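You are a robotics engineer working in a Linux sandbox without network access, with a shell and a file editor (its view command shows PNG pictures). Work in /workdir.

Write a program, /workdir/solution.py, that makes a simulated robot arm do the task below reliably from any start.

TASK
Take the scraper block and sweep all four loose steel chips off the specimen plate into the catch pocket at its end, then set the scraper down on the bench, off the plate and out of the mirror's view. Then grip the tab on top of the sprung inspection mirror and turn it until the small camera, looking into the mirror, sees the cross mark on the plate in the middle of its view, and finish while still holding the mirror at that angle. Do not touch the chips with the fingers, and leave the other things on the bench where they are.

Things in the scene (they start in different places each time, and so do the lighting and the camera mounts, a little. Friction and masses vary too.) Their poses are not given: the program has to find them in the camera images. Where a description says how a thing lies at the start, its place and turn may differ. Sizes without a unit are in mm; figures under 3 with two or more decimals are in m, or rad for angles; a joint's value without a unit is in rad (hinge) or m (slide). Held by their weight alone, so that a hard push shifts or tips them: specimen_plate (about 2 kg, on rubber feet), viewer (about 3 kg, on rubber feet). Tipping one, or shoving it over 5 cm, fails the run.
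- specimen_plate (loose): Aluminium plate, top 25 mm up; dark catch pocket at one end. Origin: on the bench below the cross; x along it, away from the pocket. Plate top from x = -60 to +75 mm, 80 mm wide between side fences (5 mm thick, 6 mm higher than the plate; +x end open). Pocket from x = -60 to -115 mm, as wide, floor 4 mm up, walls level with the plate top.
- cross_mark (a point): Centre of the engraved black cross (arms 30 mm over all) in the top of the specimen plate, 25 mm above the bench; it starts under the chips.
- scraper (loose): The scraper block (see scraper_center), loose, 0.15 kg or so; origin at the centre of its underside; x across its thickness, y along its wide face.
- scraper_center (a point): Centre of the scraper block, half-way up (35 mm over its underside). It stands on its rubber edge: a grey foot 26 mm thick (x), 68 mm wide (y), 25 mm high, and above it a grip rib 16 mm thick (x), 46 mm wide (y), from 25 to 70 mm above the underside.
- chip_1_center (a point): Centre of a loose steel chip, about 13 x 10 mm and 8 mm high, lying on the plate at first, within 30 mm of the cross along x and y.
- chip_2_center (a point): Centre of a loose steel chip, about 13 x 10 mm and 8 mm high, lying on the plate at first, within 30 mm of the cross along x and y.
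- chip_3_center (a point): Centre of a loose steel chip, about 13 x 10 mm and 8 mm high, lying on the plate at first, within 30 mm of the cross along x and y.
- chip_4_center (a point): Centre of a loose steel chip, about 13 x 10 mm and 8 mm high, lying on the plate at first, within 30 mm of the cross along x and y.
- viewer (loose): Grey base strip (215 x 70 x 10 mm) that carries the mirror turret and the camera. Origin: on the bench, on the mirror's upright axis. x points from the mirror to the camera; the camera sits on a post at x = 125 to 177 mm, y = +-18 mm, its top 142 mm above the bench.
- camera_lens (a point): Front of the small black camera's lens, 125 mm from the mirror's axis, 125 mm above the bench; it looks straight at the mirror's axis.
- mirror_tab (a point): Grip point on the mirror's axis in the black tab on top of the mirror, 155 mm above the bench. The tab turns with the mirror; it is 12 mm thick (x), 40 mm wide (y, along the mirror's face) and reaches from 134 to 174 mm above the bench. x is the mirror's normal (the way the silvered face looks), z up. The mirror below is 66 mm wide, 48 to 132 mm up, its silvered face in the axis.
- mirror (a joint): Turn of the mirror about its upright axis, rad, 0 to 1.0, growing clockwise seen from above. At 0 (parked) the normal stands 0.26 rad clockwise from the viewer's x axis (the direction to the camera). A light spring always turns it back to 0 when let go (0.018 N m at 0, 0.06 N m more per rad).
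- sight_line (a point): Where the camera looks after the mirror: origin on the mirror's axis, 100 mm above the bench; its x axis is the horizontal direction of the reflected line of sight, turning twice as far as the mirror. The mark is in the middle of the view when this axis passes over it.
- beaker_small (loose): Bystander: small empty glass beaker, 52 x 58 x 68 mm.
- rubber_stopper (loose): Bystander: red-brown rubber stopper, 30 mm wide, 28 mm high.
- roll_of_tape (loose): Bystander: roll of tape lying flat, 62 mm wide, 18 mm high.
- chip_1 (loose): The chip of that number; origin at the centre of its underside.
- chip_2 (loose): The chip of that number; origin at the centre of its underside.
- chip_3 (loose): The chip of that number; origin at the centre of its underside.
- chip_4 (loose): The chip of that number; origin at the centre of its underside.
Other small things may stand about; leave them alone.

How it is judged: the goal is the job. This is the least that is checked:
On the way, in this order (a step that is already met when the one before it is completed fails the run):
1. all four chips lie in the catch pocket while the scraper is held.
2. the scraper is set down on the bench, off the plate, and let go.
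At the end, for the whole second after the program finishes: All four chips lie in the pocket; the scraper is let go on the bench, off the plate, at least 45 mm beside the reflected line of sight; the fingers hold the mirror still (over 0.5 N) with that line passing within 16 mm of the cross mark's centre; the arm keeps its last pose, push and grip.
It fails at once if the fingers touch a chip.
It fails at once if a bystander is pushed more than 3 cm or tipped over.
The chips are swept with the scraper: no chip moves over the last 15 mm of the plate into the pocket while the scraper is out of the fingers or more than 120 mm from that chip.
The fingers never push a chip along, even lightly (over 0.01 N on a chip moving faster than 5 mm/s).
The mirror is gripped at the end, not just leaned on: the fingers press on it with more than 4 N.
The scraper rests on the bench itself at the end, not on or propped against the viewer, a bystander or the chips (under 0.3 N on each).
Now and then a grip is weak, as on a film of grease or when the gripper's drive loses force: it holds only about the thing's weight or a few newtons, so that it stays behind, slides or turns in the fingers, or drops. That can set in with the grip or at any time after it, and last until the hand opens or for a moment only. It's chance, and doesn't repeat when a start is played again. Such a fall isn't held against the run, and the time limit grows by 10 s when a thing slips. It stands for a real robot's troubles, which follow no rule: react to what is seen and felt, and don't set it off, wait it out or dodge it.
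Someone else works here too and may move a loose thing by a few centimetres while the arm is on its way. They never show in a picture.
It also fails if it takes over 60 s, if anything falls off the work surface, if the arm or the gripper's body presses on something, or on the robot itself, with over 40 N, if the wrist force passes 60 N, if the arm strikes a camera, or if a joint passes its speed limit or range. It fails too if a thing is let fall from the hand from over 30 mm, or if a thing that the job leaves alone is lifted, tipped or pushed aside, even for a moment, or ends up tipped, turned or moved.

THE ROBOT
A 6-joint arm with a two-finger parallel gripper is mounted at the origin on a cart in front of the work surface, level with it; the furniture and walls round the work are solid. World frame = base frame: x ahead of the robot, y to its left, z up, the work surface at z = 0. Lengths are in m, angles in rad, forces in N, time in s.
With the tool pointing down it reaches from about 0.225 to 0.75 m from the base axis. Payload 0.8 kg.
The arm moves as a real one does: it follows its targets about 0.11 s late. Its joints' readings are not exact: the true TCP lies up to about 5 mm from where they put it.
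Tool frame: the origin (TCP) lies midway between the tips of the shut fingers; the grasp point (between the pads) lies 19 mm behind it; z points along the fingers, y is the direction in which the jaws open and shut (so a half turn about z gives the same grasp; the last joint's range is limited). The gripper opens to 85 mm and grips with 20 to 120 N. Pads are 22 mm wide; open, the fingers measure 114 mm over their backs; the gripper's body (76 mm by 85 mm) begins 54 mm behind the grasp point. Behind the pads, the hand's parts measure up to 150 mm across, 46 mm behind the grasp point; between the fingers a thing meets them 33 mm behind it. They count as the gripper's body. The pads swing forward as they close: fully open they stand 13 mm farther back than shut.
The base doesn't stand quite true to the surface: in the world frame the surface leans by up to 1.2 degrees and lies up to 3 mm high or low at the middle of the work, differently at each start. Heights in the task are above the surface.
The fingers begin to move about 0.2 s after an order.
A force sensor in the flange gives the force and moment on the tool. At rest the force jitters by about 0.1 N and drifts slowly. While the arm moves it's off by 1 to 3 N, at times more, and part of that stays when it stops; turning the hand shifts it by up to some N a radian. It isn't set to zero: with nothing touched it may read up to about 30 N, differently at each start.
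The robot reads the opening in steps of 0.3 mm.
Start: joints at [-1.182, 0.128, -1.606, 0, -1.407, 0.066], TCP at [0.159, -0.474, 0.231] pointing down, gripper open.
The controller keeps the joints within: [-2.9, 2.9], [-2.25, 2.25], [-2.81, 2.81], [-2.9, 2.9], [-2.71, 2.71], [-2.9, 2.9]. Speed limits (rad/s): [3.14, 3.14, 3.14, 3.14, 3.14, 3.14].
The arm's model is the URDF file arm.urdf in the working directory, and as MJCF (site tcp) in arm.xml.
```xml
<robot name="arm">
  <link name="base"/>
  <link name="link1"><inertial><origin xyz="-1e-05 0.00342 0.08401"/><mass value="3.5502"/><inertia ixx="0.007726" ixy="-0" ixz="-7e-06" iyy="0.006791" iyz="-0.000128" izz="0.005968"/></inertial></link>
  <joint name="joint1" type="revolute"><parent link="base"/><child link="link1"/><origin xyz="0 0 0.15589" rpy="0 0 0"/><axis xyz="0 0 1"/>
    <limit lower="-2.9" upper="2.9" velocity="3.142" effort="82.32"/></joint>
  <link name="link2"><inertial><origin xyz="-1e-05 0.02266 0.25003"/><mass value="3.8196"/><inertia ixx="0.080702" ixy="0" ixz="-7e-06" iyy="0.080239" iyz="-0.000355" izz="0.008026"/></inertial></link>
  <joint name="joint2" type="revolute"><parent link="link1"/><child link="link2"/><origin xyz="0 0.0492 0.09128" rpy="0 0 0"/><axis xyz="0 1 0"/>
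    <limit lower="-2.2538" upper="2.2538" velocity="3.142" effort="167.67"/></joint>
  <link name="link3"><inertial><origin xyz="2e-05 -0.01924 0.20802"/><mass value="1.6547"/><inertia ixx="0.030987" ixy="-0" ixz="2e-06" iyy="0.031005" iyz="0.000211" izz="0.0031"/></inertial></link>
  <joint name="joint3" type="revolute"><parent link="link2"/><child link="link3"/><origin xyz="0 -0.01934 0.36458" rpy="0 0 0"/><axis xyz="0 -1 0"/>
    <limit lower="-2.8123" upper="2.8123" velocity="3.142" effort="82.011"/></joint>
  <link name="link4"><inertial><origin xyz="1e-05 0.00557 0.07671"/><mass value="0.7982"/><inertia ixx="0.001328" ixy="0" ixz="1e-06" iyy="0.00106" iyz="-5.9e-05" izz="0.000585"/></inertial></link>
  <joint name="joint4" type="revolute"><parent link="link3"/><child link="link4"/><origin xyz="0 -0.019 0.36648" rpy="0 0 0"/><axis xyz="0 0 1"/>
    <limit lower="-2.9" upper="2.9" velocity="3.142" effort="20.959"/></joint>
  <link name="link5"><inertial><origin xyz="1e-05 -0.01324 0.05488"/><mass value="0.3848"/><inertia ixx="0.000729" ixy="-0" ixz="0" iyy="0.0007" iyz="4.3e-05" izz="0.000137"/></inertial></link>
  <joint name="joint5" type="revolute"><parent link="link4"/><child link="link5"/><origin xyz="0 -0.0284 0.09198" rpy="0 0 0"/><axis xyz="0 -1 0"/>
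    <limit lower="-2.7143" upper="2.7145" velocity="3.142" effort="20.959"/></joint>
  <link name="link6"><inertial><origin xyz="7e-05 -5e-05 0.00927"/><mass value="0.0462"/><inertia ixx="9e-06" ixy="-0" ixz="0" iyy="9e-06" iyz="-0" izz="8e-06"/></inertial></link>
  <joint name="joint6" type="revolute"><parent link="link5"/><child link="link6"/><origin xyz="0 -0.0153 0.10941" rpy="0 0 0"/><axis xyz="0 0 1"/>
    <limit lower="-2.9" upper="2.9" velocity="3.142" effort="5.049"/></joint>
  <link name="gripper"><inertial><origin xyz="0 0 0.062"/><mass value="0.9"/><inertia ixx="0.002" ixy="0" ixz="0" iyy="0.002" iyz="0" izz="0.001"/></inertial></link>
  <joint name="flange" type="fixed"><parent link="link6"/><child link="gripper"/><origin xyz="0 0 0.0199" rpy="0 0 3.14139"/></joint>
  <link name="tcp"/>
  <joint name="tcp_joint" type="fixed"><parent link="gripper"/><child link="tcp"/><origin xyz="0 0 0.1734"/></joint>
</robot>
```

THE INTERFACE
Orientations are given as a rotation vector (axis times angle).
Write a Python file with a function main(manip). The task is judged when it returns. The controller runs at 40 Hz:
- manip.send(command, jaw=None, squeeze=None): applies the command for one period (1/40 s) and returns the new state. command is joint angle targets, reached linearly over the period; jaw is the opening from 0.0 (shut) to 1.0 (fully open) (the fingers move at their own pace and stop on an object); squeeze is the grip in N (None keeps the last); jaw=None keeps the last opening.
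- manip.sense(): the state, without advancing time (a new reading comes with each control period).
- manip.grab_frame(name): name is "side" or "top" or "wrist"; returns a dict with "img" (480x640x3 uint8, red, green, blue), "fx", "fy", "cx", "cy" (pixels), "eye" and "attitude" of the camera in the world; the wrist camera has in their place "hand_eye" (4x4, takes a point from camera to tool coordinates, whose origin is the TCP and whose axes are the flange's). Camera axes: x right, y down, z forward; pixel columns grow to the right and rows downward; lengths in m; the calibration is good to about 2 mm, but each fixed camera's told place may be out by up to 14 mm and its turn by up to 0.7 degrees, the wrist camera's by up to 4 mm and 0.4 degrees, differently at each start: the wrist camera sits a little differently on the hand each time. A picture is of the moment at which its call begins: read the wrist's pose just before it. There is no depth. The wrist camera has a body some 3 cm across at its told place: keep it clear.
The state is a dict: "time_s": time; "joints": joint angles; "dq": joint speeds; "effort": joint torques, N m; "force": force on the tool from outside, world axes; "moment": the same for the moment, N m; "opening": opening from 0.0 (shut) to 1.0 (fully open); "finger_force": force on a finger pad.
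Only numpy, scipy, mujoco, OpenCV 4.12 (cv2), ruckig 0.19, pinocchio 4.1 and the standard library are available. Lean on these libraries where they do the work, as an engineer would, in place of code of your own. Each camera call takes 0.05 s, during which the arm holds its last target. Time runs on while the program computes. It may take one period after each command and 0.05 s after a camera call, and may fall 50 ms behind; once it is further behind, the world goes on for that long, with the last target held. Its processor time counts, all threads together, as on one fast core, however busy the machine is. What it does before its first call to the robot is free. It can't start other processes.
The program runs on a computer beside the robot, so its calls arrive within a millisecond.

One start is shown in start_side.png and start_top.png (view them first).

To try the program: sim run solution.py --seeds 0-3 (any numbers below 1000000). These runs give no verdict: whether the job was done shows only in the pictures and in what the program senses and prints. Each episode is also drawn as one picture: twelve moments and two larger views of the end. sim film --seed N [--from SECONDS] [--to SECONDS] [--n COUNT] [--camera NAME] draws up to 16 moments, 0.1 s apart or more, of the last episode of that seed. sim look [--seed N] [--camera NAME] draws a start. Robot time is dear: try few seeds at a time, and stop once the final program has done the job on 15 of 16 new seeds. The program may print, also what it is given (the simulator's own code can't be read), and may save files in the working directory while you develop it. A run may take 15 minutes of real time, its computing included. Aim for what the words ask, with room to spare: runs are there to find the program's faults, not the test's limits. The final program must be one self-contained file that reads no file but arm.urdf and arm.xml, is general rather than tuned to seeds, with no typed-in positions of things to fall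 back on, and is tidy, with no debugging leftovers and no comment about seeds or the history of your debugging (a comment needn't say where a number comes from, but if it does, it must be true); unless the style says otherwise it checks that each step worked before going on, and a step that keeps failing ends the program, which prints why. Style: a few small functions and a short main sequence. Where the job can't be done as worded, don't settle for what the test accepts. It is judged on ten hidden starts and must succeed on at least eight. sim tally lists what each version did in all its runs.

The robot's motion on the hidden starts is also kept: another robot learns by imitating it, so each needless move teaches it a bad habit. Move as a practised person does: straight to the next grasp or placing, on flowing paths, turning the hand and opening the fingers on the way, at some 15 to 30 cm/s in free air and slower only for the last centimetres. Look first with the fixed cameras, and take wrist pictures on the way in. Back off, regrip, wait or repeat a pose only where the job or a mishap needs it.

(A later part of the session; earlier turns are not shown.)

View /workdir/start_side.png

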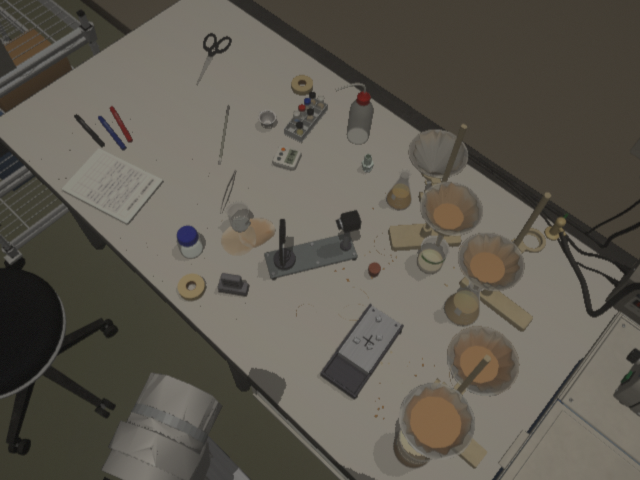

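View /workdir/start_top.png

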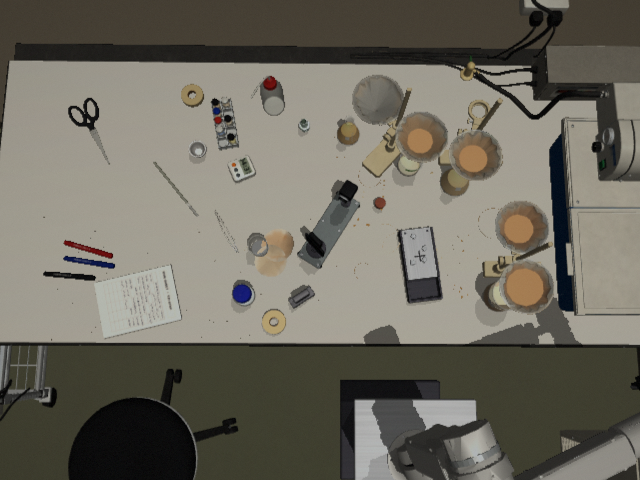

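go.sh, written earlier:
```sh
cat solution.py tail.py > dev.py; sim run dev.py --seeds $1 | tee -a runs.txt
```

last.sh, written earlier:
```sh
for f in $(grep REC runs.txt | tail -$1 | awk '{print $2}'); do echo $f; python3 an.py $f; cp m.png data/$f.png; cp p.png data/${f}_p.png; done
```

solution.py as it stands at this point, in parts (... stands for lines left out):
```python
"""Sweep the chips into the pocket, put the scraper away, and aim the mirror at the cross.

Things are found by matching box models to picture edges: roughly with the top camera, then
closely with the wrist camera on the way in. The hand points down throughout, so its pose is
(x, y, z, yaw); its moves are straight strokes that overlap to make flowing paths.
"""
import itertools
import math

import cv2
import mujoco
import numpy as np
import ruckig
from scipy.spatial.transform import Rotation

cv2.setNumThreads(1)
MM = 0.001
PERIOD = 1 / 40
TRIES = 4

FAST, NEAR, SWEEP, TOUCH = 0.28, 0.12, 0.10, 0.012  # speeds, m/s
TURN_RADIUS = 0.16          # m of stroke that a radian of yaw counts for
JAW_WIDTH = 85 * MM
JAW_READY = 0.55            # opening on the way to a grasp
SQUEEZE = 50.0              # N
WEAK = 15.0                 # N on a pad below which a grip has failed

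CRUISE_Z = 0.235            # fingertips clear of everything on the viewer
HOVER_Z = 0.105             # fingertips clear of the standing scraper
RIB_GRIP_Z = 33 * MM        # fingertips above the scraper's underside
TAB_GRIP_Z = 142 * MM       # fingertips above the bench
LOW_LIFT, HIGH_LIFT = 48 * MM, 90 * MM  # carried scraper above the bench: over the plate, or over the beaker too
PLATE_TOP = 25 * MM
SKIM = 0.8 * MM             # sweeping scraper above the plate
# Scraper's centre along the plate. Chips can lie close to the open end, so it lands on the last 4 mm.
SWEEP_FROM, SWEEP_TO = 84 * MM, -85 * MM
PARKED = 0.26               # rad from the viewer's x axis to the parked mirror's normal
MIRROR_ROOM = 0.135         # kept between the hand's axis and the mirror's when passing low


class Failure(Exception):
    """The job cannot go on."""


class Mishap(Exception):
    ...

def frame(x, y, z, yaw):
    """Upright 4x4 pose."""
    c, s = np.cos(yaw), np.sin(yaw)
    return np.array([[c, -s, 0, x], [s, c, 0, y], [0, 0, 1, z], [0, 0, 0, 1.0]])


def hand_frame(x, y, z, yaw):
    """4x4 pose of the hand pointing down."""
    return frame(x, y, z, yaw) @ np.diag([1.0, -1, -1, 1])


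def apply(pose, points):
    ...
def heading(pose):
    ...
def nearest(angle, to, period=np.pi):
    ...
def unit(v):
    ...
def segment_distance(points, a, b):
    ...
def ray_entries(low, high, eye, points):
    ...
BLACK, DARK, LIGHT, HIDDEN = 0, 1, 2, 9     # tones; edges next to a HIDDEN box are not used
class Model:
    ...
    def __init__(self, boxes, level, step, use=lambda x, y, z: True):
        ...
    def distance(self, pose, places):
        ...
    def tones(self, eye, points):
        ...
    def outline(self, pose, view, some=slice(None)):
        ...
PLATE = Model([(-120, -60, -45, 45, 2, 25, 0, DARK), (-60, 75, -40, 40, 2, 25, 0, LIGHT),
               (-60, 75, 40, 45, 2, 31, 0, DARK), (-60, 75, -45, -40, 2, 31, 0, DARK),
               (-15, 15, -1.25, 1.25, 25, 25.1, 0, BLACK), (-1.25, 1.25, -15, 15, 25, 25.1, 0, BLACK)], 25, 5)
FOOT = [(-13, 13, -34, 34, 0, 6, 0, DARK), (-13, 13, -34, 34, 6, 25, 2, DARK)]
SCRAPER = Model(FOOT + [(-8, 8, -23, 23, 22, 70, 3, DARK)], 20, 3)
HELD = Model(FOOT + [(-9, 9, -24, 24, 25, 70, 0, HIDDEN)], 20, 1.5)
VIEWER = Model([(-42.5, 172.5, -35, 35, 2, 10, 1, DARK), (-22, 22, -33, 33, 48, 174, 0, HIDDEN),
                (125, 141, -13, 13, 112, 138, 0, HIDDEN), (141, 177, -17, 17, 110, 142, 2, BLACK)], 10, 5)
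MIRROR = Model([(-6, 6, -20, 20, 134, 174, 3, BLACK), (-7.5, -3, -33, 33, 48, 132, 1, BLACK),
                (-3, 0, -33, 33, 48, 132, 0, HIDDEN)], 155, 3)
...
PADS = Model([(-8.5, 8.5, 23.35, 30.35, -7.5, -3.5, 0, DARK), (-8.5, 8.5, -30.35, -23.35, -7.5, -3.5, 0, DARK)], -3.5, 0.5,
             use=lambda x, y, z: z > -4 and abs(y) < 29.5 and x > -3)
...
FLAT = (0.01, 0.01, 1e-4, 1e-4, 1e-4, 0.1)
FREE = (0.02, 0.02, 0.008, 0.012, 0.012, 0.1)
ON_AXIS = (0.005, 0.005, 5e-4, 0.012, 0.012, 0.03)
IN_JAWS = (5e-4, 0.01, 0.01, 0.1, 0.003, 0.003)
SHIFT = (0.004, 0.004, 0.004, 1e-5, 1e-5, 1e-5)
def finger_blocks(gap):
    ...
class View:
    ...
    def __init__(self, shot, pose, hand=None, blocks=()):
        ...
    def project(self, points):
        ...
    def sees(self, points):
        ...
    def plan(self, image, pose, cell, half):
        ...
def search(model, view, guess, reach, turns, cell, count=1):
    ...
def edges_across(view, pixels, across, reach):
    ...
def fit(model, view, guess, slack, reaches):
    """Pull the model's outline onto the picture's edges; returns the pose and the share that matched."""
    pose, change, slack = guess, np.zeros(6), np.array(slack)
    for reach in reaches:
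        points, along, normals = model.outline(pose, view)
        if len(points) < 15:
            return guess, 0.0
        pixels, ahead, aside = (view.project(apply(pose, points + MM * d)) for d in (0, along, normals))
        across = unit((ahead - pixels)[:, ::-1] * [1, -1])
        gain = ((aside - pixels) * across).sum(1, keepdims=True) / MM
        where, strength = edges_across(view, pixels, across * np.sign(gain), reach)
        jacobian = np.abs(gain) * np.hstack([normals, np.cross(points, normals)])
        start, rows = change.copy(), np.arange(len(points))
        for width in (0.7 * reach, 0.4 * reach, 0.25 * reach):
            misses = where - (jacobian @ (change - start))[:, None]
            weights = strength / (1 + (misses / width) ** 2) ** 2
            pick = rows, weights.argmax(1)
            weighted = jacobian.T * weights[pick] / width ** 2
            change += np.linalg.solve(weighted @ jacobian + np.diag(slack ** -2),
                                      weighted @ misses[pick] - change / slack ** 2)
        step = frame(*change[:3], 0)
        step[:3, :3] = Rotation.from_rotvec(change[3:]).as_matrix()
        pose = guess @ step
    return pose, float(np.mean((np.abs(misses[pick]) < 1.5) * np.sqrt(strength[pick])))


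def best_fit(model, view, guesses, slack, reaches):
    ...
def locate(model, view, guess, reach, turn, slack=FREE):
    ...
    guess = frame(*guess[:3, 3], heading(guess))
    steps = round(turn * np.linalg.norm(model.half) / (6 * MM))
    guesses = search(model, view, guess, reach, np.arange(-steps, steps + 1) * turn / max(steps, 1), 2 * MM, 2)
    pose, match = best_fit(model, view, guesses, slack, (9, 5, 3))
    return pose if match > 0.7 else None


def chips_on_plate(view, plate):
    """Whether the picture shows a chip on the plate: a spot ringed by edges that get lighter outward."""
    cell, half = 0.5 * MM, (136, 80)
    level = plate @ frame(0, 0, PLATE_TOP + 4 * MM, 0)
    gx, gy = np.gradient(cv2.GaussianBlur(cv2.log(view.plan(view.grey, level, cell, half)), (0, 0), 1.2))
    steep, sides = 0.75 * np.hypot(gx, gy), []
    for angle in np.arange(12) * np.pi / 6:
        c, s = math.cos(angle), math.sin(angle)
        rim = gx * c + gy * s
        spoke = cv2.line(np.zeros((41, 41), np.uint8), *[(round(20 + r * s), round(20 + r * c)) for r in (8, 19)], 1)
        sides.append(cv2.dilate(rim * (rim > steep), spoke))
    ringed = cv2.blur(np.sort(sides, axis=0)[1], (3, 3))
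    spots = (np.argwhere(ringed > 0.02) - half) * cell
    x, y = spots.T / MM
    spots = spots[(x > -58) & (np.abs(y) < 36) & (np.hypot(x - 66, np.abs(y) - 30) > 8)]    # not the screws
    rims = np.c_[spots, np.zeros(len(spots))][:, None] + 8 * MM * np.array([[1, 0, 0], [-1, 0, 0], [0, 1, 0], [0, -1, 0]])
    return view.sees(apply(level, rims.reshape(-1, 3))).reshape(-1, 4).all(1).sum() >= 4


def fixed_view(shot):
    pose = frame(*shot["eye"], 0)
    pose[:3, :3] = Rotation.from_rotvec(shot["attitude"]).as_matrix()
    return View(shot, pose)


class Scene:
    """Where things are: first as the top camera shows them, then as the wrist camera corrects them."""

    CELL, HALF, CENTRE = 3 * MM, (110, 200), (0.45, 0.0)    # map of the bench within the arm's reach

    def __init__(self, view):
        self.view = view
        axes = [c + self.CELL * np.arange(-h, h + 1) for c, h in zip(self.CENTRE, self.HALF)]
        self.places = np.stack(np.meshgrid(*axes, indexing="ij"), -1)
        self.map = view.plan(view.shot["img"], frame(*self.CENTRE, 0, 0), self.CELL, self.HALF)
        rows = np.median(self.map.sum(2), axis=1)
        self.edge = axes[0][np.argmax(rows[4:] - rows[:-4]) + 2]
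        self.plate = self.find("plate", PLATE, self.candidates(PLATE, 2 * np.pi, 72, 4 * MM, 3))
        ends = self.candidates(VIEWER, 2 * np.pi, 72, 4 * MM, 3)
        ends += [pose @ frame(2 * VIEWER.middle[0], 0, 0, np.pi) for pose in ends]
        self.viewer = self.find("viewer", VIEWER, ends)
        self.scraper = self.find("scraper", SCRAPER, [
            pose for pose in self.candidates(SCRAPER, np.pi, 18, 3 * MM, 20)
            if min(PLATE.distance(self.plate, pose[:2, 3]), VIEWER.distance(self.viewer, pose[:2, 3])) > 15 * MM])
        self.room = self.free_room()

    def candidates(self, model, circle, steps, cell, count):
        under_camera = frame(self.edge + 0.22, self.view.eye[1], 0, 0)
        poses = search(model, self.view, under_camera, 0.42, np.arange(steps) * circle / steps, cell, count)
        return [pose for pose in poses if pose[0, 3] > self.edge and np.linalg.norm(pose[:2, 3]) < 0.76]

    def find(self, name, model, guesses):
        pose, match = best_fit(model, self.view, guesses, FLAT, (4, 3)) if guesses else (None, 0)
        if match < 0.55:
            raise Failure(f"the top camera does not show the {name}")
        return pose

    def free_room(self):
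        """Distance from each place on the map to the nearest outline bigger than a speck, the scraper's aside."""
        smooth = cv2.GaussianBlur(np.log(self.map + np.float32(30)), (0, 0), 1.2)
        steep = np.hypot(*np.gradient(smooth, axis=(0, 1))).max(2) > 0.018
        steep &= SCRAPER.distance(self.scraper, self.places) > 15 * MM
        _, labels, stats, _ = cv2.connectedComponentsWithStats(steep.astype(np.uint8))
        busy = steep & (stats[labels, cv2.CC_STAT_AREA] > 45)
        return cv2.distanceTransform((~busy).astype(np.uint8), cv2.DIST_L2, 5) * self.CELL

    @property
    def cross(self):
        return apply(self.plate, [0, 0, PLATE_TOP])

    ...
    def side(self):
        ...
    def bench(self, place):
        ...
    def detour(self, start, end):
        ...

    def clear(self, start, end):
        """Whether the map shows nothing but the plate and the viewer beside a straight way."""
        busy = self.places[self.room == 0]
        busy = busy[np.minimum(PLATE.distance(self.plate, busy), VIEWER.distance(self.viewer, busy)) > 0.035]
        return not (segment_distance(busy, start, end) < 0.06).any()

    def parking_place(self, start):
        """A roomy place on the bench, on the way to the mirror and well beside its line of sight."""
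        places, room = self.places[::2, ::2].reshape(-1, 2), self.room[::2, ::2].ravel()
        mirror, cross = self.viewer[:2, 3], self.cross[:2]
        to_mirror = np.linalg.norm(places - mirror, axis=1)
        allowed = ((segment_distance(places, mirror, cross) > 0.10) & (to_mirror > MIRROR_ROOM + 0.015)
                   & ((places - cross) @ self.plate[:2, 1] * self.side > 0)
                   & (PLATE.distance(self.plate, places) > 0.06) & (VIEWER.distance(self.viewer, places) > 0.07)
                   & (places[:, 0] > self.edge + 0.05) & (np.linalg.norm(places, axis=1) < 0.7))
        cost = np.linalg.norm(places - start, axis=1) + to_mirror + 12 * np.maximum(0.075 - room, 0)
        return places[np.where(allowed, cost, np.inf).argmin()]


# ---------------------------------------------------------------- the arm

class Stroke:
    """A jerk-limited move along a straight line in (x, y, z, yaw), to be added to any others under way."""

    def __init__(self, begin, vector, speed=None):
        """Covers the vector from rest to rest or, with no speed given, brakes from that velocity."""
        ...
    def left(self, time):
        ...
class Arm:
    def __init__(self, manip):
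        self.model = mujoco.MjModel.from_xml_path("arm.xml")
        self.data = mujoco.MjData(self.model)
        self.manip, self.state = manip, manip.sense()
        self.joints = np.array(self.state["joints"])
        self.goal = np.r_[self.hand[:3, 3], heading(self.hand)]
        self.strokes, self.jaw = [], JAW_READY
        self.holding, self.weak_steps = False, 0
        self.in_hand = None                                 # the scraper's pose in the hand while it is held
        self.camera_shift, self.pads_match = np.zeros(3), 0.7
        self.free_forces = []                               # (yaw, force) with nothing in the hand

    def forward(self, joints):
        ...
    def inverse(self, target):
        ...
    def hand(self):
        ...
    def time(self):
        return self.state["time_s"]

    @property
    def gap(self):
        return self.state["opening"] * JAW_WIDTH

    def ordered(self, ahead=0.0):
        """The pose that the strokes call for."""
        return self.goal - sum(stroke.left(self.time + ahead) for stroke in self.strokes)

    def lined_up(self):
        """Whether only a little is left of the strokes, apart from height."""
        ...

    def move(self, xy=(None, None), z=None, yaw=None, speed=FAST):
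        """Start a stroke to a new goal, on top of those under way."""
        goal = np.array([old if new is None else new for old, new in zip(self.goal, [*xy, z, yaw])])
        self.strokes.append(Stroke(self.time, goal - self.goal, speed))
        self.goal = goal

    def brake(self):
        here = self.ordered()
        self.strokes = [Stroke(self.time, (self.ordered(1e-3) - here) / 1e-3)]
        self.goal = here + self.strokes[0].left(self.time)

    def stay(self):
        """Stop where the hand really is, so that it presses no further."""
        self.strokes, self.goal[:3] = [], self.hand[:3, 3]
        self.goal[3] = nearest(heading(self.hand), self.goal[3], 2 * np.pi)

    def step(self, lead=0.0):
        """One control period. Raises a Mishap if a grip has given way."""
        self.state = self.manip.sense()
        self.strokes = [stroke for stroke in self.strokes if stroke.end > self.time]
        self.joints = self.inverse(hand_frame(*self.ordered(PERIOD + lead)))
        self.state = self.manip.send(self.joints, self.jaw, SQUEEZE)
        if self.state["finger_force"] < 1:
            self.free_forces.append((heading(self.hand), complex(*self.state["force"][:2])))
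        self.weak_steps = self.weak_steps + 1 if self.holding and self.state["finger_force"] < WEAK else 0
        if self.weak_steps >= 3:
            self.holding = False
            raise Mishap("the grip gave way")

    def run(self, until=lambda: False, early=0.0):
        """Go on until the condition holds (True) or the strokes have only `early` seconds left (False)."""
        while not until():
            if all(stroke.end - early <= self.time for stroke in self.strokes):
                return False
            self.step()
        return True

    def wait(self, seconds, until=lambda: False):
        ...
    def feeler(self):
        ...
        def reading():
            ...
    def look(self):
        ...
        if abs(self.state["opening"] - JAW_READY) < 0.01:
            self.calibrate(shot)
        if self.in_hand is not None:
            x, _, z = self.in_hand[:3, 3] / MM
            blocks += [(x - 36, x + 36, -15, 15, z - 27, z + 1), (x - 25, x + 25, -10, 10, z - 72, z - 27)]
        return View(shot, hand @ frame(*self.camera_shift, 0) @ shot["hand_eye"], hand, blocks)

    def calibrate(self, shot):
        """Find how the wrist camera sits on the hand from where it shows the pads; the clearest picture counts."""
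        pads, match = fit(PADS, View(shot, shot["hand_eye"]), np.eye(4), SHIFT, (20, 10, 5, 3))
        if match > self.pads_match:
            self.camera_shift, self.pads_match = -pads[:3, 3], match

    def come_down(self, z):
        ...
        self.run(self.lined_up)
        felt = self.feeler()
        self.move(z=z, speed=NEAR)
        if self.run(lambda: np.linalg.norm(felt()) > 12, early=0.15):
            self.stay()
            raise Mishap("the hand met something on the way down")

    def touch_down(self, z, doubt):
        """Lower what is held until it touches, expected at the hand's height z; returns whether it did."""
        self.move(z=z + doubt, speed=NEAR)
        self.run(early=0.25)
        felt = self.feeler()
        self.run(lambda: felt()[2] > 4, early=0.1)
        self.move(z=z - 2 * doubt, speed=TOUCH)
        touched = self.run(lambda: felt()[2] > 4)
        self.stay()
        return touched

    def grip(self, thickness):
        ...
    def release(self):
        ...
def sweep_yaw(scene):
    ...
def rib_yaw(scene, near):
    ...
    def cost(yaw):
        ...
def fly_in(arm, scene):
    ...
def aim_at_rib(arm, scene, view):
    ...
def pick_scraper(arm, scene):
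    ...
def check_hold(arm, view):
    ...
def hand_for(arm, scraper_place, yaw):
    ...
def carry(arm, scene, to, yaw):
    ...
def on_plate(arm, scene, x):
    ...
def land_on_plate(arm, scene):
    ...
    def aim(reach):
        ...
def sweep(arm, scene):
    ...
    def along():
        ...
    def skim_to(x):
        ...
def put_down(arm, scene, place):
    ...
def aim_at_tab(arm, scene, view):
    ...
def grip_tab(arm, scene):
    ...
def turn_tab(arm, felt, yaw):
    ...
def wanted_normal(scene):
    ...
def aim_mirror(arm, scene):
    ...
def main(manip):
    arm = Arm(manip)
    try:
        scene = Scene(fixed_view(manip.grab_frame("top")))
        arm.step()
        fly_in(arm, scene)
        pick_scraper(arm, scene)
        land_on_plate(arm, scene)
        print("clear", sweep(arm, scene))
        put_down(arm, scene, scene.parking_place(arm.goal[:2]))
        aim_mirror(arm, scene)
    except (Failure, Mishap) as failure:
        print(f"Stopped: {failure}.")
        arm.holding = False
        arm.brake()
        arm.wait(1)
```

```bash
cd /workdir; python3 - <<'E'
s=open('solution.py').read()
def rep(a,b):
    global s
    assert a in s,a
    s=s.replace(a,b)
rep("SWEEP_FROM, SWEEP_TO = 84 * MM, -85 * MM","SWEEP_FROM, SWEEP_TO = 84 * MM, -56 * MM")
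rep("MIRROR_ROOM =","PAD_TWIST = 0.004           # rad by which the spring holds the tab back in the pads\nAIM_LIMIT = 6 * MM          # measured miss of the line of sight that is left uncorrected\nMIRROR_ROOM =")
rep("HOVER_Z = 0.105             # fingertips clear of the standing scraper","HOVER_Z = 0.11              # fingertips above the underside of the standing scraper, clear of its rib")
rep('''def chips_on_plate(view, plate):
    """Whether the picture shows a chip on the plate: a spot ringed by edges that get lighter outward."""''','''def chips_on_plate(view, plate, beyond):
    """Whether a chip shows on the plate beyond an x: a spot ringed by edges that get lighter outward."""''')
rep("(x > -58)","(x > beyond / MM)")
rep("        self.room = self.free_room()\n","        self.room = self.free_room()\n        self.aligned = False\n")
rep('''    @property
    def cross(self):''','''    def place_plate(self, pose):
        """Take the wrist camera's pose of the plate. The first shows the top camera's offset, so shift the map too."""
        if not self.aligned:
            shift = pose[:2, 3] - self.plate[:2, 3]
            self.places, self.edge, self.aligned = self.places + shift, self.edge + shift[0], True
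            self.viewer = frame(*shift, 0, 0) @ self.viewer
        self.plate = pose

    @property
    def cross(self):''')
a=s.index("    def parking_place");b=s.index("# ---------------------------------------------------------------- the arm")
s=s[:a]+'''    def open_bench(self, places):
        """Which places are within reach and well clear of the bench's edge, the plate and the viewer."""
        return ((PLATE.distance(self.plate, places) > 0.06) & (VIEWER.distance(self.viewer, places) > 0.07)
                & (np.linalg.norm(places - self.viewer[:2, 3], axis=-1) > MIRROR_ROOM + 0.015)
                & ((places - self.plate[:2, 3]) @ self.plate[:2, 1] * self.side > 0)
                & (places[..., 0] > self.edge + 0.05) & (np.linalg.norm(places, axis=-1) < 0.7))

    def off_sight(self, places):
        """Distance from the line along which the mirror is to look."""
        return segment_distance(places, self.viewer[:2, 3], self.cross[:2])

    def free_place(self, start, for_good):
        """A roomy place near the start; if it is for good, on the way to the mirror but out of its view."""
        places, room = self.places[::2, ::2].reshape(-1, 2), self.room[::2, ::2].ravel()
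        allowed = self.open_bench(places)
        cost = np.linalg.norm(places - start, axis=1) + 12 * np.maximum((0.075 if for_good else 0.05) - room, 0)
        if for_good:
            allowed &= self.off_sight(places) > 0.10
            cost += np.linalg.norm(places - self.viewer[:2, 3], axis=1)
        if not allowed.any():
            raise Failure("there is no free place for the scraper")
        return places[np.where(allowed, cost, np.inf).argmin()]

    def avoid(self, place):
        self.room = np.minimum(self.room, np.linalg.norm(self.places - place, axis=2))


'''+s[b:]
rep('''    def calibrate(self, shot):''','''    def sight(self, name, find):
        """Look until find(view) gives something, as a picture may be blurred or taken too soon."""
        for _ in range(4):
            found = find(self.look())
            if found is not None:
                return found
            self.wait(0.1)
        raise Mishap(f"the wrist camera does not show {name}")

    def calibrate(self, shot):''')
rep('''    def ordered(self''','''    @property
    def firm(self):
        return self.state["finger_force"] > WEAK

    def time_left(self):
        return max((stroke.end - self.time for stroke in self.strokes), default=0.0)

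    def ordered(self''')
rep('''            if all(stroke.end - early <= self.time for stroke in self.strokes):''','''            if self.time_left() <= early:''')
rep('self.holding and self.state["finger_force"] < WEAK else 0','self.holding and not self.firm else 0')
rep('''    def brake(self):
        here = self.ordered()
        self.strokes = [Stroke(self.time, (self.ordered(1e-3) - here) / 1e-3)]
        self.goal = here + self.strokes[0].left(self.time)
''','''    def brake(self):
        """Come smoothly to rest."""
        here, self.holding = self.ordered(), False
        self.strokes = [Stroke(self.time, (self.ordered(1e-3) - here) / 1e-3)]
        self.goal = here + self.strokes[0].left(self.time)
        self.wait(self.time_left() + 0.1)
''')
rep('''            self.holding = False
            raise Mishap("the grip gave way")''','''            raise Mishap("the grip gave way")''')
a=s.index("    def touch_down")
s=s[:a]+'''    def touch_down(self, z):
        """Lower what is held until it touches, expected at the hand's height z; returns where it did, or None."""
        felt = self.feeler()
        self.move(z=z + 3 * MM, speed=NEAR)
        if not self.run(lambda: felt()[2] > 8, early=0.25):
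            felt = self.feeler()
            self.run(lambda: felt()[2] > 4, early=0.1)
            self.move(z=z - 9 * MM, speed=TOUCH)
            if not self.run(lambda: felt()[2] > 4):
                return None
        self.stay()
        return self.goal[2]

    def grip(self, thickness):
        """Close on something of a known thickness; a weak grip is let go and taken again."""
        for _ in range(2):
            self.jaw = 0.0
            self.wait(0.7, lambda: self.state["finger_force"] > 0.6 * SQUEEZE)
            self.wait(0.05)
            between = abs(self.gap - thickness) < 3 * MM
            if between and self.firm:
                self.holding = True
                return
            self.release()
            if not between:
                break
        raise Mishap("the fingers did not get a firm grip")

    def release(self):
        self.jaw, self.holding, self.in_hand = JAW_READY, False, None
        self.wait(1.0, lambda: self.gap > 28 * MM)
        if self.gap < 28 * MM:
            raise Failure("the fingers do not open")


# ---------------------------------------------------------------- the scraper

def sweep_yaw(scene):
    """Jaws along the plate, with the wrist camera on the viewer's side of it."""
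    return heading(scene.plate) + scene.side * np.pi / 2


def rib_yaw(scene, near):
    """Of the two ways to grip the rib, the one closer to a yaw, unless the mirror or the last joint forbids it."""
    place = scene.scraper[:2, 3]
    bearing = np.arctan2(place[1], place[0])

    def cost(yaw):
        camera = apply(hand_frame(*place, 0, yaw), WRIST_CAMERA)[:2]
        crowding = max(0.06 - np.linalg.norm(camera - scene.viewer[:2, 3]), 0)
        return abs(yaw - near) + 600 * crowding + 100 * (abs(yaw - bearing) > 2.7)

    return min(nearest(heading(scene.scraper) + np.pi / 2, bearing) + np.pi * np.array([-1, 0, 1]), key=cost)


def fly_in(arm, scene):
    """Keep off the bench, in front of the tall glassware, until abreast of the plate; then make for the scraper."""
    yaw = rib_yaw(scene, sweep_yaw(scene) - 0.4)
    arm.move([scene.edge, scene.plate[1, 3]], CRUISE_Z, (arm.goal[3] + yaw) / 2)
    arm.run(early=0.45)
    arm.move(scene.scraper[:2, 3], yaw=yaw)


def aim_at_rib(arm, scene):
    """Find the scraper and steer over its rib; returns the height at which to grip."""
    scene.scraper = arm.sight("the scraper", lambda view: locate(SCRAPER, view, scene.scraper, 0.07, 0.6))
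    rib = apply(scene.scraper, [0, 0, RIB_GRIP_Z])
    arm.move(rib[:2], yaw=rib_yaw(scene, arm.goal[3]))
    return rib[2]


def pick_scraper(arm, scene):
    """Come down on the scraper from above it and grip its rib."""
    arm.run(early=0.4)
    arm.move(z=scene.scraper[2, 3] + HOVER_Z, speed=0.2)
    arm.wait(0.1)
    aim_at_rib(arm, scene)
    arm.run(early=0.25)
    arm.come_down(aim_at_rib(arm, scene))
    arm.grip(16 * MM)
    pose = np.linalg.inv(arm.hand) @ scene.scraper
    up = unit(pose[:3, 2] * [1, 0, 1])      # the pads centre the scraper and square it up
    pose[:3, :3], pose[1, 3] = np.c_[[0, 1, 0], np.cross(up, [0, 1, 0]), up], 0
    arm.in_hand = pose


def measure_hold(arm, view):
    """Update the scraper's pose in the hand from a picture; returns whether the picture showed it."""
    view, expected = View(view.shot, view.pose, view.hand, finger_blocks(arm.gap)), view.hand @ arm.in_hand
    pose, match = fit(HELD, view, expected, IN_JAWS, (12, 6, 3))
    if match < 0.85:
        slid = [expected @ moved([0, 0, 50 * MM - drop, tilt, 0, 0]) @ frame(0, 0, -50 * MM, 0)
                for drop in (0, 12 * MM, 24 * MM) for tilt in (-0.25, 0, 0.25)]
        pose, match = best_fit(HELD, view, slid, IN_JAWS, (16, 6, 3))
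    if match >= 0.85:
        arm.in_hand = np.linalg.inv(view.hand) @ pose
    return match >= 0.85


def hang(arm):
    """How far the scraper's lowest corner hangs below the fingertips."""
    return arm.in_hand[2, 3] + 34 * MM * abs(arm.in_hand[2, 1])


def sits_well(arm):
    """Whether the scraper is deep and straight enough in the fingers to sweep with."""
    return hang(arm) < RIB_GRIP_Z + 12 * MM and abs(arm.in_hand[2, 1]) < 0.05


def carry(arm, scene, to, yaw):
    """Take the scraper nearly to a place, round the mirror if that is in the way, watching it for slipping."""
    def travel(early):
        while arm.time_left() > early + 0.4:
            arm.wait(0.25)
            measure_hold(arm, arm.look())
            if hang(arm) > hung + 7 * MM:
                raise Mishap("the scraper is sliding out of the fingers")
            arm.run(early=max(early, arm.time_left() - 0.3))
        arm.run(early=early)

    start, hung = arm.goal[:2], hang(arm)
    via = scene.detour(start, to)
    z = scene.bench(start) + hung + (LOW_LIFT if scene.clear(start, via) and scene.clear(via, to) else HIGH_LIFT)
    arm.move(z=max(z, arm.goal[2]))
    arm.run(lambda: arm.ordered()[2] > z - 30 * MM)
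    if np.linalg.norm(via - to) > 0.02:
        arm.move(via, yaw=(arm.goal[3] + yaw) / 2)
        travel(0.4)
    arm.move(to, yaw=yaw)
    travel(0.3)


def put_down(arm, scene, place):
    """Stand the scraper on the bench at a place and let go."""
    if np.linalg.norm(place - arm.goal[:2]) > 10 * MM:
        carry(arm, scene, place, arm.goal[3])
    expected = scene.bench(place) + hang(arm)
    touched = arm.touch_down(expected)
    print("touch", touched and 1e3 * (touched - expected), place)  # DEV
    if touched is None or touched > expected + 8 * MM:
        scene.avoid(place)
        raise Mishap("the scraper did not come down on the bench")
    scene.scraper = arm.hand @ arm.in_hand
    arm.release()


def recover_scraper(arm, scene, swept):
    """Go on if the scraper is still held well. Otherwise stand it somewhere safe, let go and find it again."""
    arm.brake()
    if arm.in_hand is not None and arm.gap > 13 * MM:
        if measure_hold(arm, arm.look()) and arm.firm and (swept or sits_well(arm)):
            arm.holding = True
            return
        if not on_plate(arm, scene):
            put_down(arm, scene, scene.free_place(arm.goal[:2], swept))
    arm.release()
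    arm.move(z=0.17)
    arm.run(early=0.2)

    def anywhere(view):
        levels = (frame(*arm.goal[:2], scene.bench(arm.goal[:2]) + z, 0) for z in (0, PLATE_TOP))
        return next((pose for guess in levels if (pose := locate(SCRAPER, view, guess, 0.1, np.pi / 2)) is not None), None)

    scene.scraper = arm.sight("the scraper standing upright", anywhere)


def fetch_scraper(arm, scene):
    """Pick the scraper up, unless it is in the hand."""
    if arm.in_hand is None:
        arm.move(scene.scraper[:2, 3], yaw=rib_yaw(scene, arm.goal[3]))
        pick_scraper(arm, scene)


def park_scraper(arm, scene):
    """Leave the scraper on the bench, off the plate and out of the mirror's view."""
    place = scene.scraper[:2, 3]
    if arm.in_hand is None and scene.off_sight(place) > 0.085 and scene.open_bench(place):
        return
    fetch_scraper(arm, scene)
    put_down(arm, scene, scene.free_place(arm.goal[:2], True))


# ---------------------------------------------------------------- the sweep

def over_plate(arm, scene, x):
    """The hand's position that stands the scraper at x on the plate's centre line."""
    return apply(scene.plate, [x, 0, PLATE_TOP]) - apply(hand_frame(0, 0, 0, sweep_yaw(scene)), arm.in_hand[:3, 3])


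def scraper_on_plate(arm, scene):
    """The held scraper's position in the plate's axes."""
    return (np.linalg.inv(scene.plate) @ arm.hand @ arm.in_hand)[:3, 3]


def on_plate(arm, scene):
    """Whether the held scraper is down on the plate, between the fences and short of the pocket."""
    x, y, z = scraper_on_plate(arm, scene) / MM
    return -57 < x < 70 and abs(y) < 6 and z < 29


def aim_at_plate(arm, scene):
    """Find the plate and the scraper in one picture and steer over the open end; returns the picture."""
    def both(view):
        plate = locate(PLATE, view, scene.plate, 0.06, 0.25)
        if plate is None or not view.sees(apply(plate, [[0, 0, PLATE_TOP]]))[0] or not measure_hold(arm, view):
            return None
        scene.place_plate(plate)
        return view

    view = arm.sight("the plate and the held scraper", both)
    if not sits_well(arm):
        raise Mishap("the scraper has shifted in the fingers")
    arm.move(over_plate(arm, scene, SWEEP_FROM)[:2], yaw=sweep_yaw(scene))
    return view


def approach_plate(arm, scene):
    """Bring the scraper to just above the plate's open end; returns a picture of the plate from there."""
    carry(arm, scene, over_plate(arm, scene, SWEEP_FROM)[:2], sweep_yaw(scene))
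    arm.run(early=0.25)
    arm.move(z=over_plate(arm, scene, SWEEP_FROM)[2] + 18 * MM)
    aim_at_plate(arm, scene)
    arm.run(early=0.25)
    return aim_at_plate(arm, scene)


def land(arm, scene):
    arm.run(lambda: np.linalg.norm((arm.goal - arm.ordered())[:2]) < 2 * MM)
    expected = over_plate(arm, scene, SWEEP_FROM)[2]
    touched = arm.touch_down(expected)
    print("land", touched and 1e3 * (touched - expected))  # DEV
    if touched is None or touched > expected + 4 * MM:
        raise Mishap("the scraper did not land on the plate")


def skim(arm, scene, felt):
    """Skim the plate up to the pocket and lift off; returns whether a chip seems to be left behind."""
    def push_to(x):
        while arm.time_left() > 0.12 and scraper_on_plate(arm, scene)[0] > x:
            arm.step()
            if felt()[2] > 4.5:
                arm.goal[2] += 0.1 * MM
            if np.linalg.norm(felt()[:2]) > 16:
                arm.stay()
                arm.move(z=arm.goal[2] + 20 * MM, speed=NEAR)
                arm.run()
                raise Mishap("the scraper jammed")

    def chip_behind():
        behind = scraper_on_plate(arm, scene)[0] + 13 * MM
        return chips_on_plate(arm.look(), scene.plate, behind)

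    end = over_plate(arm, scene, SWEEP_TO)
    rise = end[2] - over_plate(arm, scene, scraper_on_plate(arm, scene)[0])[2]
    arm.goal[2] += SKIM
    arm.move(end[:2], arm.goal[2] + rise, speed=SWEEP)
    push_to(0)
    missed = chip_behind()
    push_to(SWEEP_TO)
    arm.move(z=arm.goal[2] + 35 * MM)
    arm.run(early=0.3)
    return chip_behind() or missed


def sweep_chips(arm, scene):
    fetch_scraper(arm, scene)
    landed = on_plate(arm, scene)
    if not landed:
        approach_plate(arm, scene)
    for _ in range(3):
        felt = arm.feeler()
        if not landed:
            land(arm, scene)
        # A shadow can pass for a chip, so one that seems left behind is looked at again from the open end.
        if not skim(arm, scene, felt) or not chips_on_plate(approach_plate(arm, scene), scene.plate, -58 * MM):
            return
        landed = False
    raise Failure("a chip stays on the plate")


# ---------------------------------------------------------------- the mirror

def aim_at_tab(arm, scene):
    """Find the viewer and its parked mirror and steer over the tab; returns the height at which to grip."""
    def find(view):
        viewer = locate(VIEWER, view, scene.viewer, 0.07, 0.2)
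        mirror = None if viewer is None else locate(MIRROR, view, viewer @ frame(0, 0, 0, -PARKED), 0.01, 0, ON_AXIS)
        return None if mirror is None else (viewer, mirror)

    scene.viewer, mirror = arm.sight("the mirror", find)
    arm.move(apply(mirror, [0, 0, 160 * MM])[:2], yaw=tab_yaw(arm, heading(mirror)))
    return mirror[2, 3] + TAB_GRIP_Z


def tab_yaw(arm, normal):
    """The hand's yaw that has the jaws along a mirror's normal."""
    return nearest(normal + np.pi / 2, arm.goal[3])


def grip_tab(arm, scene):
    """Rise, pass over the mirror and grip its tab."""
    arm.move(z=CRUISE_Z + 0.015)
    arm.run(lambda: arm.ordered()[2] > 0.11)
    bearing = np.arctan2(scene.viewer[1, 3], scene.viewer[0, 3])
    arm.move(scene.viewer[:2, 3], yaw=nearest(heading(scene.viewer) - PARKED + np.pi / 2, bearing))
    arm.run(early=0.4)
    arm.move(z=0.195, speed=NEAR)
    arm.wait(0.12)
    aim_at_tab(arm, scene)
    arm.run(early=0.25)
    arm.come_down(aim_at_tab(arm, scene))
    arm.tab_load = arm.feeler()
    arm.grip(12 * MM)


def turn_tab(arm, normal):
    """Turn the mirror, giving way sideways so as not to lean on the viewer."""
    arm.move(yaw=tab_yaw(arm, normal), speed=NEAR)
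    end = arm.time + arm.time_left() + 0.2
    while arm.time < end:
        arm.step()
        load = arm.tab_load()[:2]
        arm.goal[:2] += 0.015 * MM * unit(load) * np.clip(np.linalg.norm(load) - 1.5, 0, 10)


def wanted_normal(scene):
    """The mirror's normal halves the angle between the camera and the cross."""
    to_cross, camera = scene.cross[:2] - scene.viewer[:2, 3], heading(scene.viewer)
    return (camera + nearest(np.arctan2(to_cross[1], to_cross[0]), camera, 2 * np.pi)) / 2


def aim_error(arm, scene, normal):
    """From a wrist picture, the turn that the mirror, held at about this normal, still lacks."""
    def measure(view):
        viewer, base_match = fit(VIEWER, view, frame(*scene.viewer[:3, 3], heading(scene.viewer)), FREE, (9, 5, 3))
        held = frame(*view.hand[:2, 3], viewer[2, 3], normal)
        mirror, match = fit(MIRROR, view, held, ON_AXIS, (9, 5, 3))
        if base_match > 0.7:
            scene.viewer = viewer
        return wanted_normal(scene) - (heading(mirror) if match > 0.7 else normal)

    return measure(arm.look())


def aim_mirror(arm, scene):
    if not arm.holding:
        grip_tab(arm, scene)
    normal = wanted_normal(scene)
    for _ in range(3):
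        turn_tab(arm, normal - PAD_TWIST)
        error = aim_error(arm, scene, normal)
        miss = 2 * abs(error) * np.linalg.norm(scene.cross[:2] - scene.viewer[:2, 3])
        print("miss", 1e3 * miss, np.degrees([normal, error]), arm.tab_load(), arm.gap)  # DEV
        if miss < AIM_LIMIT:
            arm.wait(0.1)
            if not arm.firm:
                raise Mishap("the grip gave way")
            return
        normal += error
    raise Failure("the line of sight does not settle on the cross")


def recover_mirror(arm, scene):
    """Go on if the tab is still held firmly. Otherwise turn it back, so that it does not snap, and grip again."""
    held = arm.holding
    arm.brake()
    if held and not arm.firm:
        turn_tab(arm, heading(scene.viewer) - PARKED)
        arm.release()
        arm.grip(12 * MM)
    arm.holding = held


# ---------------------------------------------------------------- main sequence

def insist(step, recover, arm, scene):
    """Do a step, recovering from mishaps; give up when they keep coming."""
    for attempt in range(TRIES):
        try:
            if attempt:
                recover(arm, scene)
            return step(arm, scene)
        except Mishap as mishap:
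            print(f"{arm.time:.1f} s: {mishap}.")
    raise Failure(f"{step.__name__} went wrong {TRIES} times")


def main(manip):
    arm = Arm(manip)
    try:
        scene = Scene(fixed_view(manip.grab_frame("top")))
        arm.step()
        fly_in(arm, scene)
        insist(sweep_chips, partial(recover_scraper, swept=False), arm, scene)
        insist(park_scraper, partial(recover_scraper, swept=True), arm, scene)
        insist(aim_mirror, recover_mirror, arm, scene)
        print("Done: the plate is clear, the scraper is put away and the mirror is held on the cross.")
    except Failure as failure:
        print(f"Stopped: {failure}.")
        arm.stay()
'''
rep("import math\n","import math\nfrom functools import partial\n")
rep("TRIES = 4","TRIES = 5")
rep("WEAK = 15.0","WRIST_CAMERA = (84 * MM, -21 * MM, -143 * MM)   # in the tool frame\nWEAK = 15.0")
rep('''        step = frame(*change[:3], 0)
        step[:3, :3] = Rotation.from_rotvec(change[3:]).as_matrix()
        pose = guess @ step
''','''        pose = guess @ moved(change)
''')
rep('''def hand_frame(''','''def moved(change):
    """4x4 pose from a shift and a rotation vector."""
    pose = frame(*change[:3], 0)
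    pose[:3, :3] = Rotation.from_rotvec(change[3:]).as_matrix()
    return pose


def hand_frame(''')
a=s.index("def fixed_view");b=s.index("class Scene")
s=s[:a]+s[b:]
rep('''    def __init__(self, view):
        self.view = view
''','''    def __init__(self, shot):
        self.view = view = View(shot, moved([*shot["eye"], *shot["attitude"]]))
''')
rep('Scene(fixed_view(manip.grab_frame("top")))','Scene(manip.grab_frame("top"))')
rep("        self.camera_shift, self.pads_match","        self.tab_load = None                                # feeler for the load on the mirror's tab\n        self.camera_shift, self.pads_match")
rep("self.camera_shift, self.pads_match = np.zeros(3), 0.7","self.camera_shift, self.pads_match = np.zeros(3), 0.8")
open('solution.py','w').write(s)
E
sh go.sh 7-11,20,32,50 | grep -v drawn; sh last.sh 8 > last.txt
```

```text
seed 7: stopped at 7.24 s: the arm or the gripper's body pressed on something with over 40 N (gripper body/arm wrist3 on funnel_stand_1_c4) (7.24 s, 0.26 s of it while the program computed)
  peaks (forces smoothed over 0.04 s; joint_speed as a share of its limit): {'wrist_N': 42.09, 'joint_speed': 0.37}
seed 8: ran (17.97 s, 0.23 s of it while the program computed)
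  peaks (forces smoothed over 0.04 s; joint_speed as a share of its limit): {'wrist_N': 9.71, 'joint_speed': 0.49}; upsets: ['scraper was moved 16 mm at 3.8 s']
  printed:
    land -4.326302395163031
    touch 0.7860484784377314 [0.40793959 0.14684405]
    miss 2.608555044990529 [-63.8364977    0.24367595] [-2.48883757  1.76097769  1.25400305] 0.01134162763466042
    Done: the plate is clear, the scraper is put away and the mirror is held on the cross.
    REC r215710934 t=16.5
seed 9: ran (21.9 s, 0.25 s of it while the program computed)
  peaks (forces smoothed over 0.04 s; joint_speed as a share of its limit): {'wrist_N': 12.44, 'joint_speed': 0.41}; upsets: ['scraper was moved 22 mm at 3.6 s']
  printed:
    land -3.5268155922079587
    touch None [0.40768764 0.03971748]
    12.8 s: the scraper did not come down on the bench.
    touch -5.019421306928358 [0.41968764 0.11771748]
    miss 2.7187809146461994 [-63.22219253  -0.16443031] [-1.38194845  1.06546937  1.76742213] 0.01134162763466042
    Done: the plate is clear, the scraper is put away and the mirror is held on the cross.
    REC r215719674 t=20.4
seed 10: ran (17.61 s, 0.23 s of it while the program computed)
  peaks (forces smoothed over 0.04 s; joint_speed as a share of its limit): {'wrist_N': 23.74, 'joint_speed': 0.65}
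  printed:
    6.3 s: the scraper is sliding out of the fingers.
    touch None [ 0.654 -0.024]
    8.8 s: the scraper did not come down on the bench.
    touch 67.41655057875866 [0.69  0.012]
    10.3 s: the scraper did not come down on the bench.
    touch None [0.66  0.048]
    12.8 s: the scraper did not come down on the bench.
    touch None [0.552 0.108]
    16.2 s: the scraper did not come down on the bench.
    Stopped: sweep_chips went wrong 5 times.
    REC r215695244 t=16.2
seed 11: ran (19.24 s, 0.24 s of it while the program computed)
  peaks (forces smoothed over 0.04 s; joint_speed as a share of its limit): {'wrist_N': 13.76, 'joint_speed': 0.36}
  printed:
    land -1.1887733074070344
    touch -0.8270747439013092 [0.38299381 0.16841371]
    miss 0.6641460898245285 [-58.72866835   0.07960584] [-0.40109972  0.73990038  0.38105376] 0.01134162763466042
    Done: the plate is clear, the scraper is put away and the mirror is held on the cross.
    REC r215720277 t=17.8
seed 20: ran (19.16 s, 0.23 s of it while the program computed)
  peaks (forces smoothed over 0.04 s; joint_speed as a share of its limit): {'wrist_N': 9.65, 'joint_speed': 0.38}; upsets: ['scraper was moved 26 mm at 2.9 s']
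  printed:
    land -2.681773736366244
    touch -2.2631119952618017 [0.59579461 0.0264844 ]
    miss 0.47995295760349105 [-6.93154082e+01  3.06375140e-02] [-1.3306257   2.98549509  0.96038628] 0.01134162763466042
    Done: the plate is clear, the scraper is put away and the mirror is held on the cross.
    REC r215724496 t=17.7
seed 32: ran (22.8 s, 0.23 s of it while the program computed)
  peaks (forces smoothed over 0.04 s; joint_speed as a share of its limit): {'wrist_N': 11.04, 'joint_speed': 0.44}
  printed:
    6.2 s: the grip gave way.
    land -0.024457086892304414
    touch -1.4922382346832865 [0.43294342 0.10311515]
    miss 3.159769305392856 [-65.54129658   0.30358895] [-0.51214376  0.28193604  1.94827198] 0.01134162763466042
    Done: the plate is clear, the scraper is put away and the mirror is held on the cross.
    REC r215766490 t=21.4
seed 50: ran (17.74 s, 0.27 s of it while the program computed)
  peaks (forces smoothed over 0.04 s; joint_speed as a share of its limit): {'wrist_N': 7.86, 'joint_speed': 0.61}
  printed:
    land 0.537548183806781
    touch -1.9654280884518345 [0.39243168 0.14133417]
    miss 4.893798083499735 [-61.96636134   0.47935348] [-1.57441263  3.73429893  3.03691846] 0.012132903981264638
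    Done: the plate is clear, the scraper is put away and the mirror is held on the cross.
    REC r215752057 t=16.3
8 run
```

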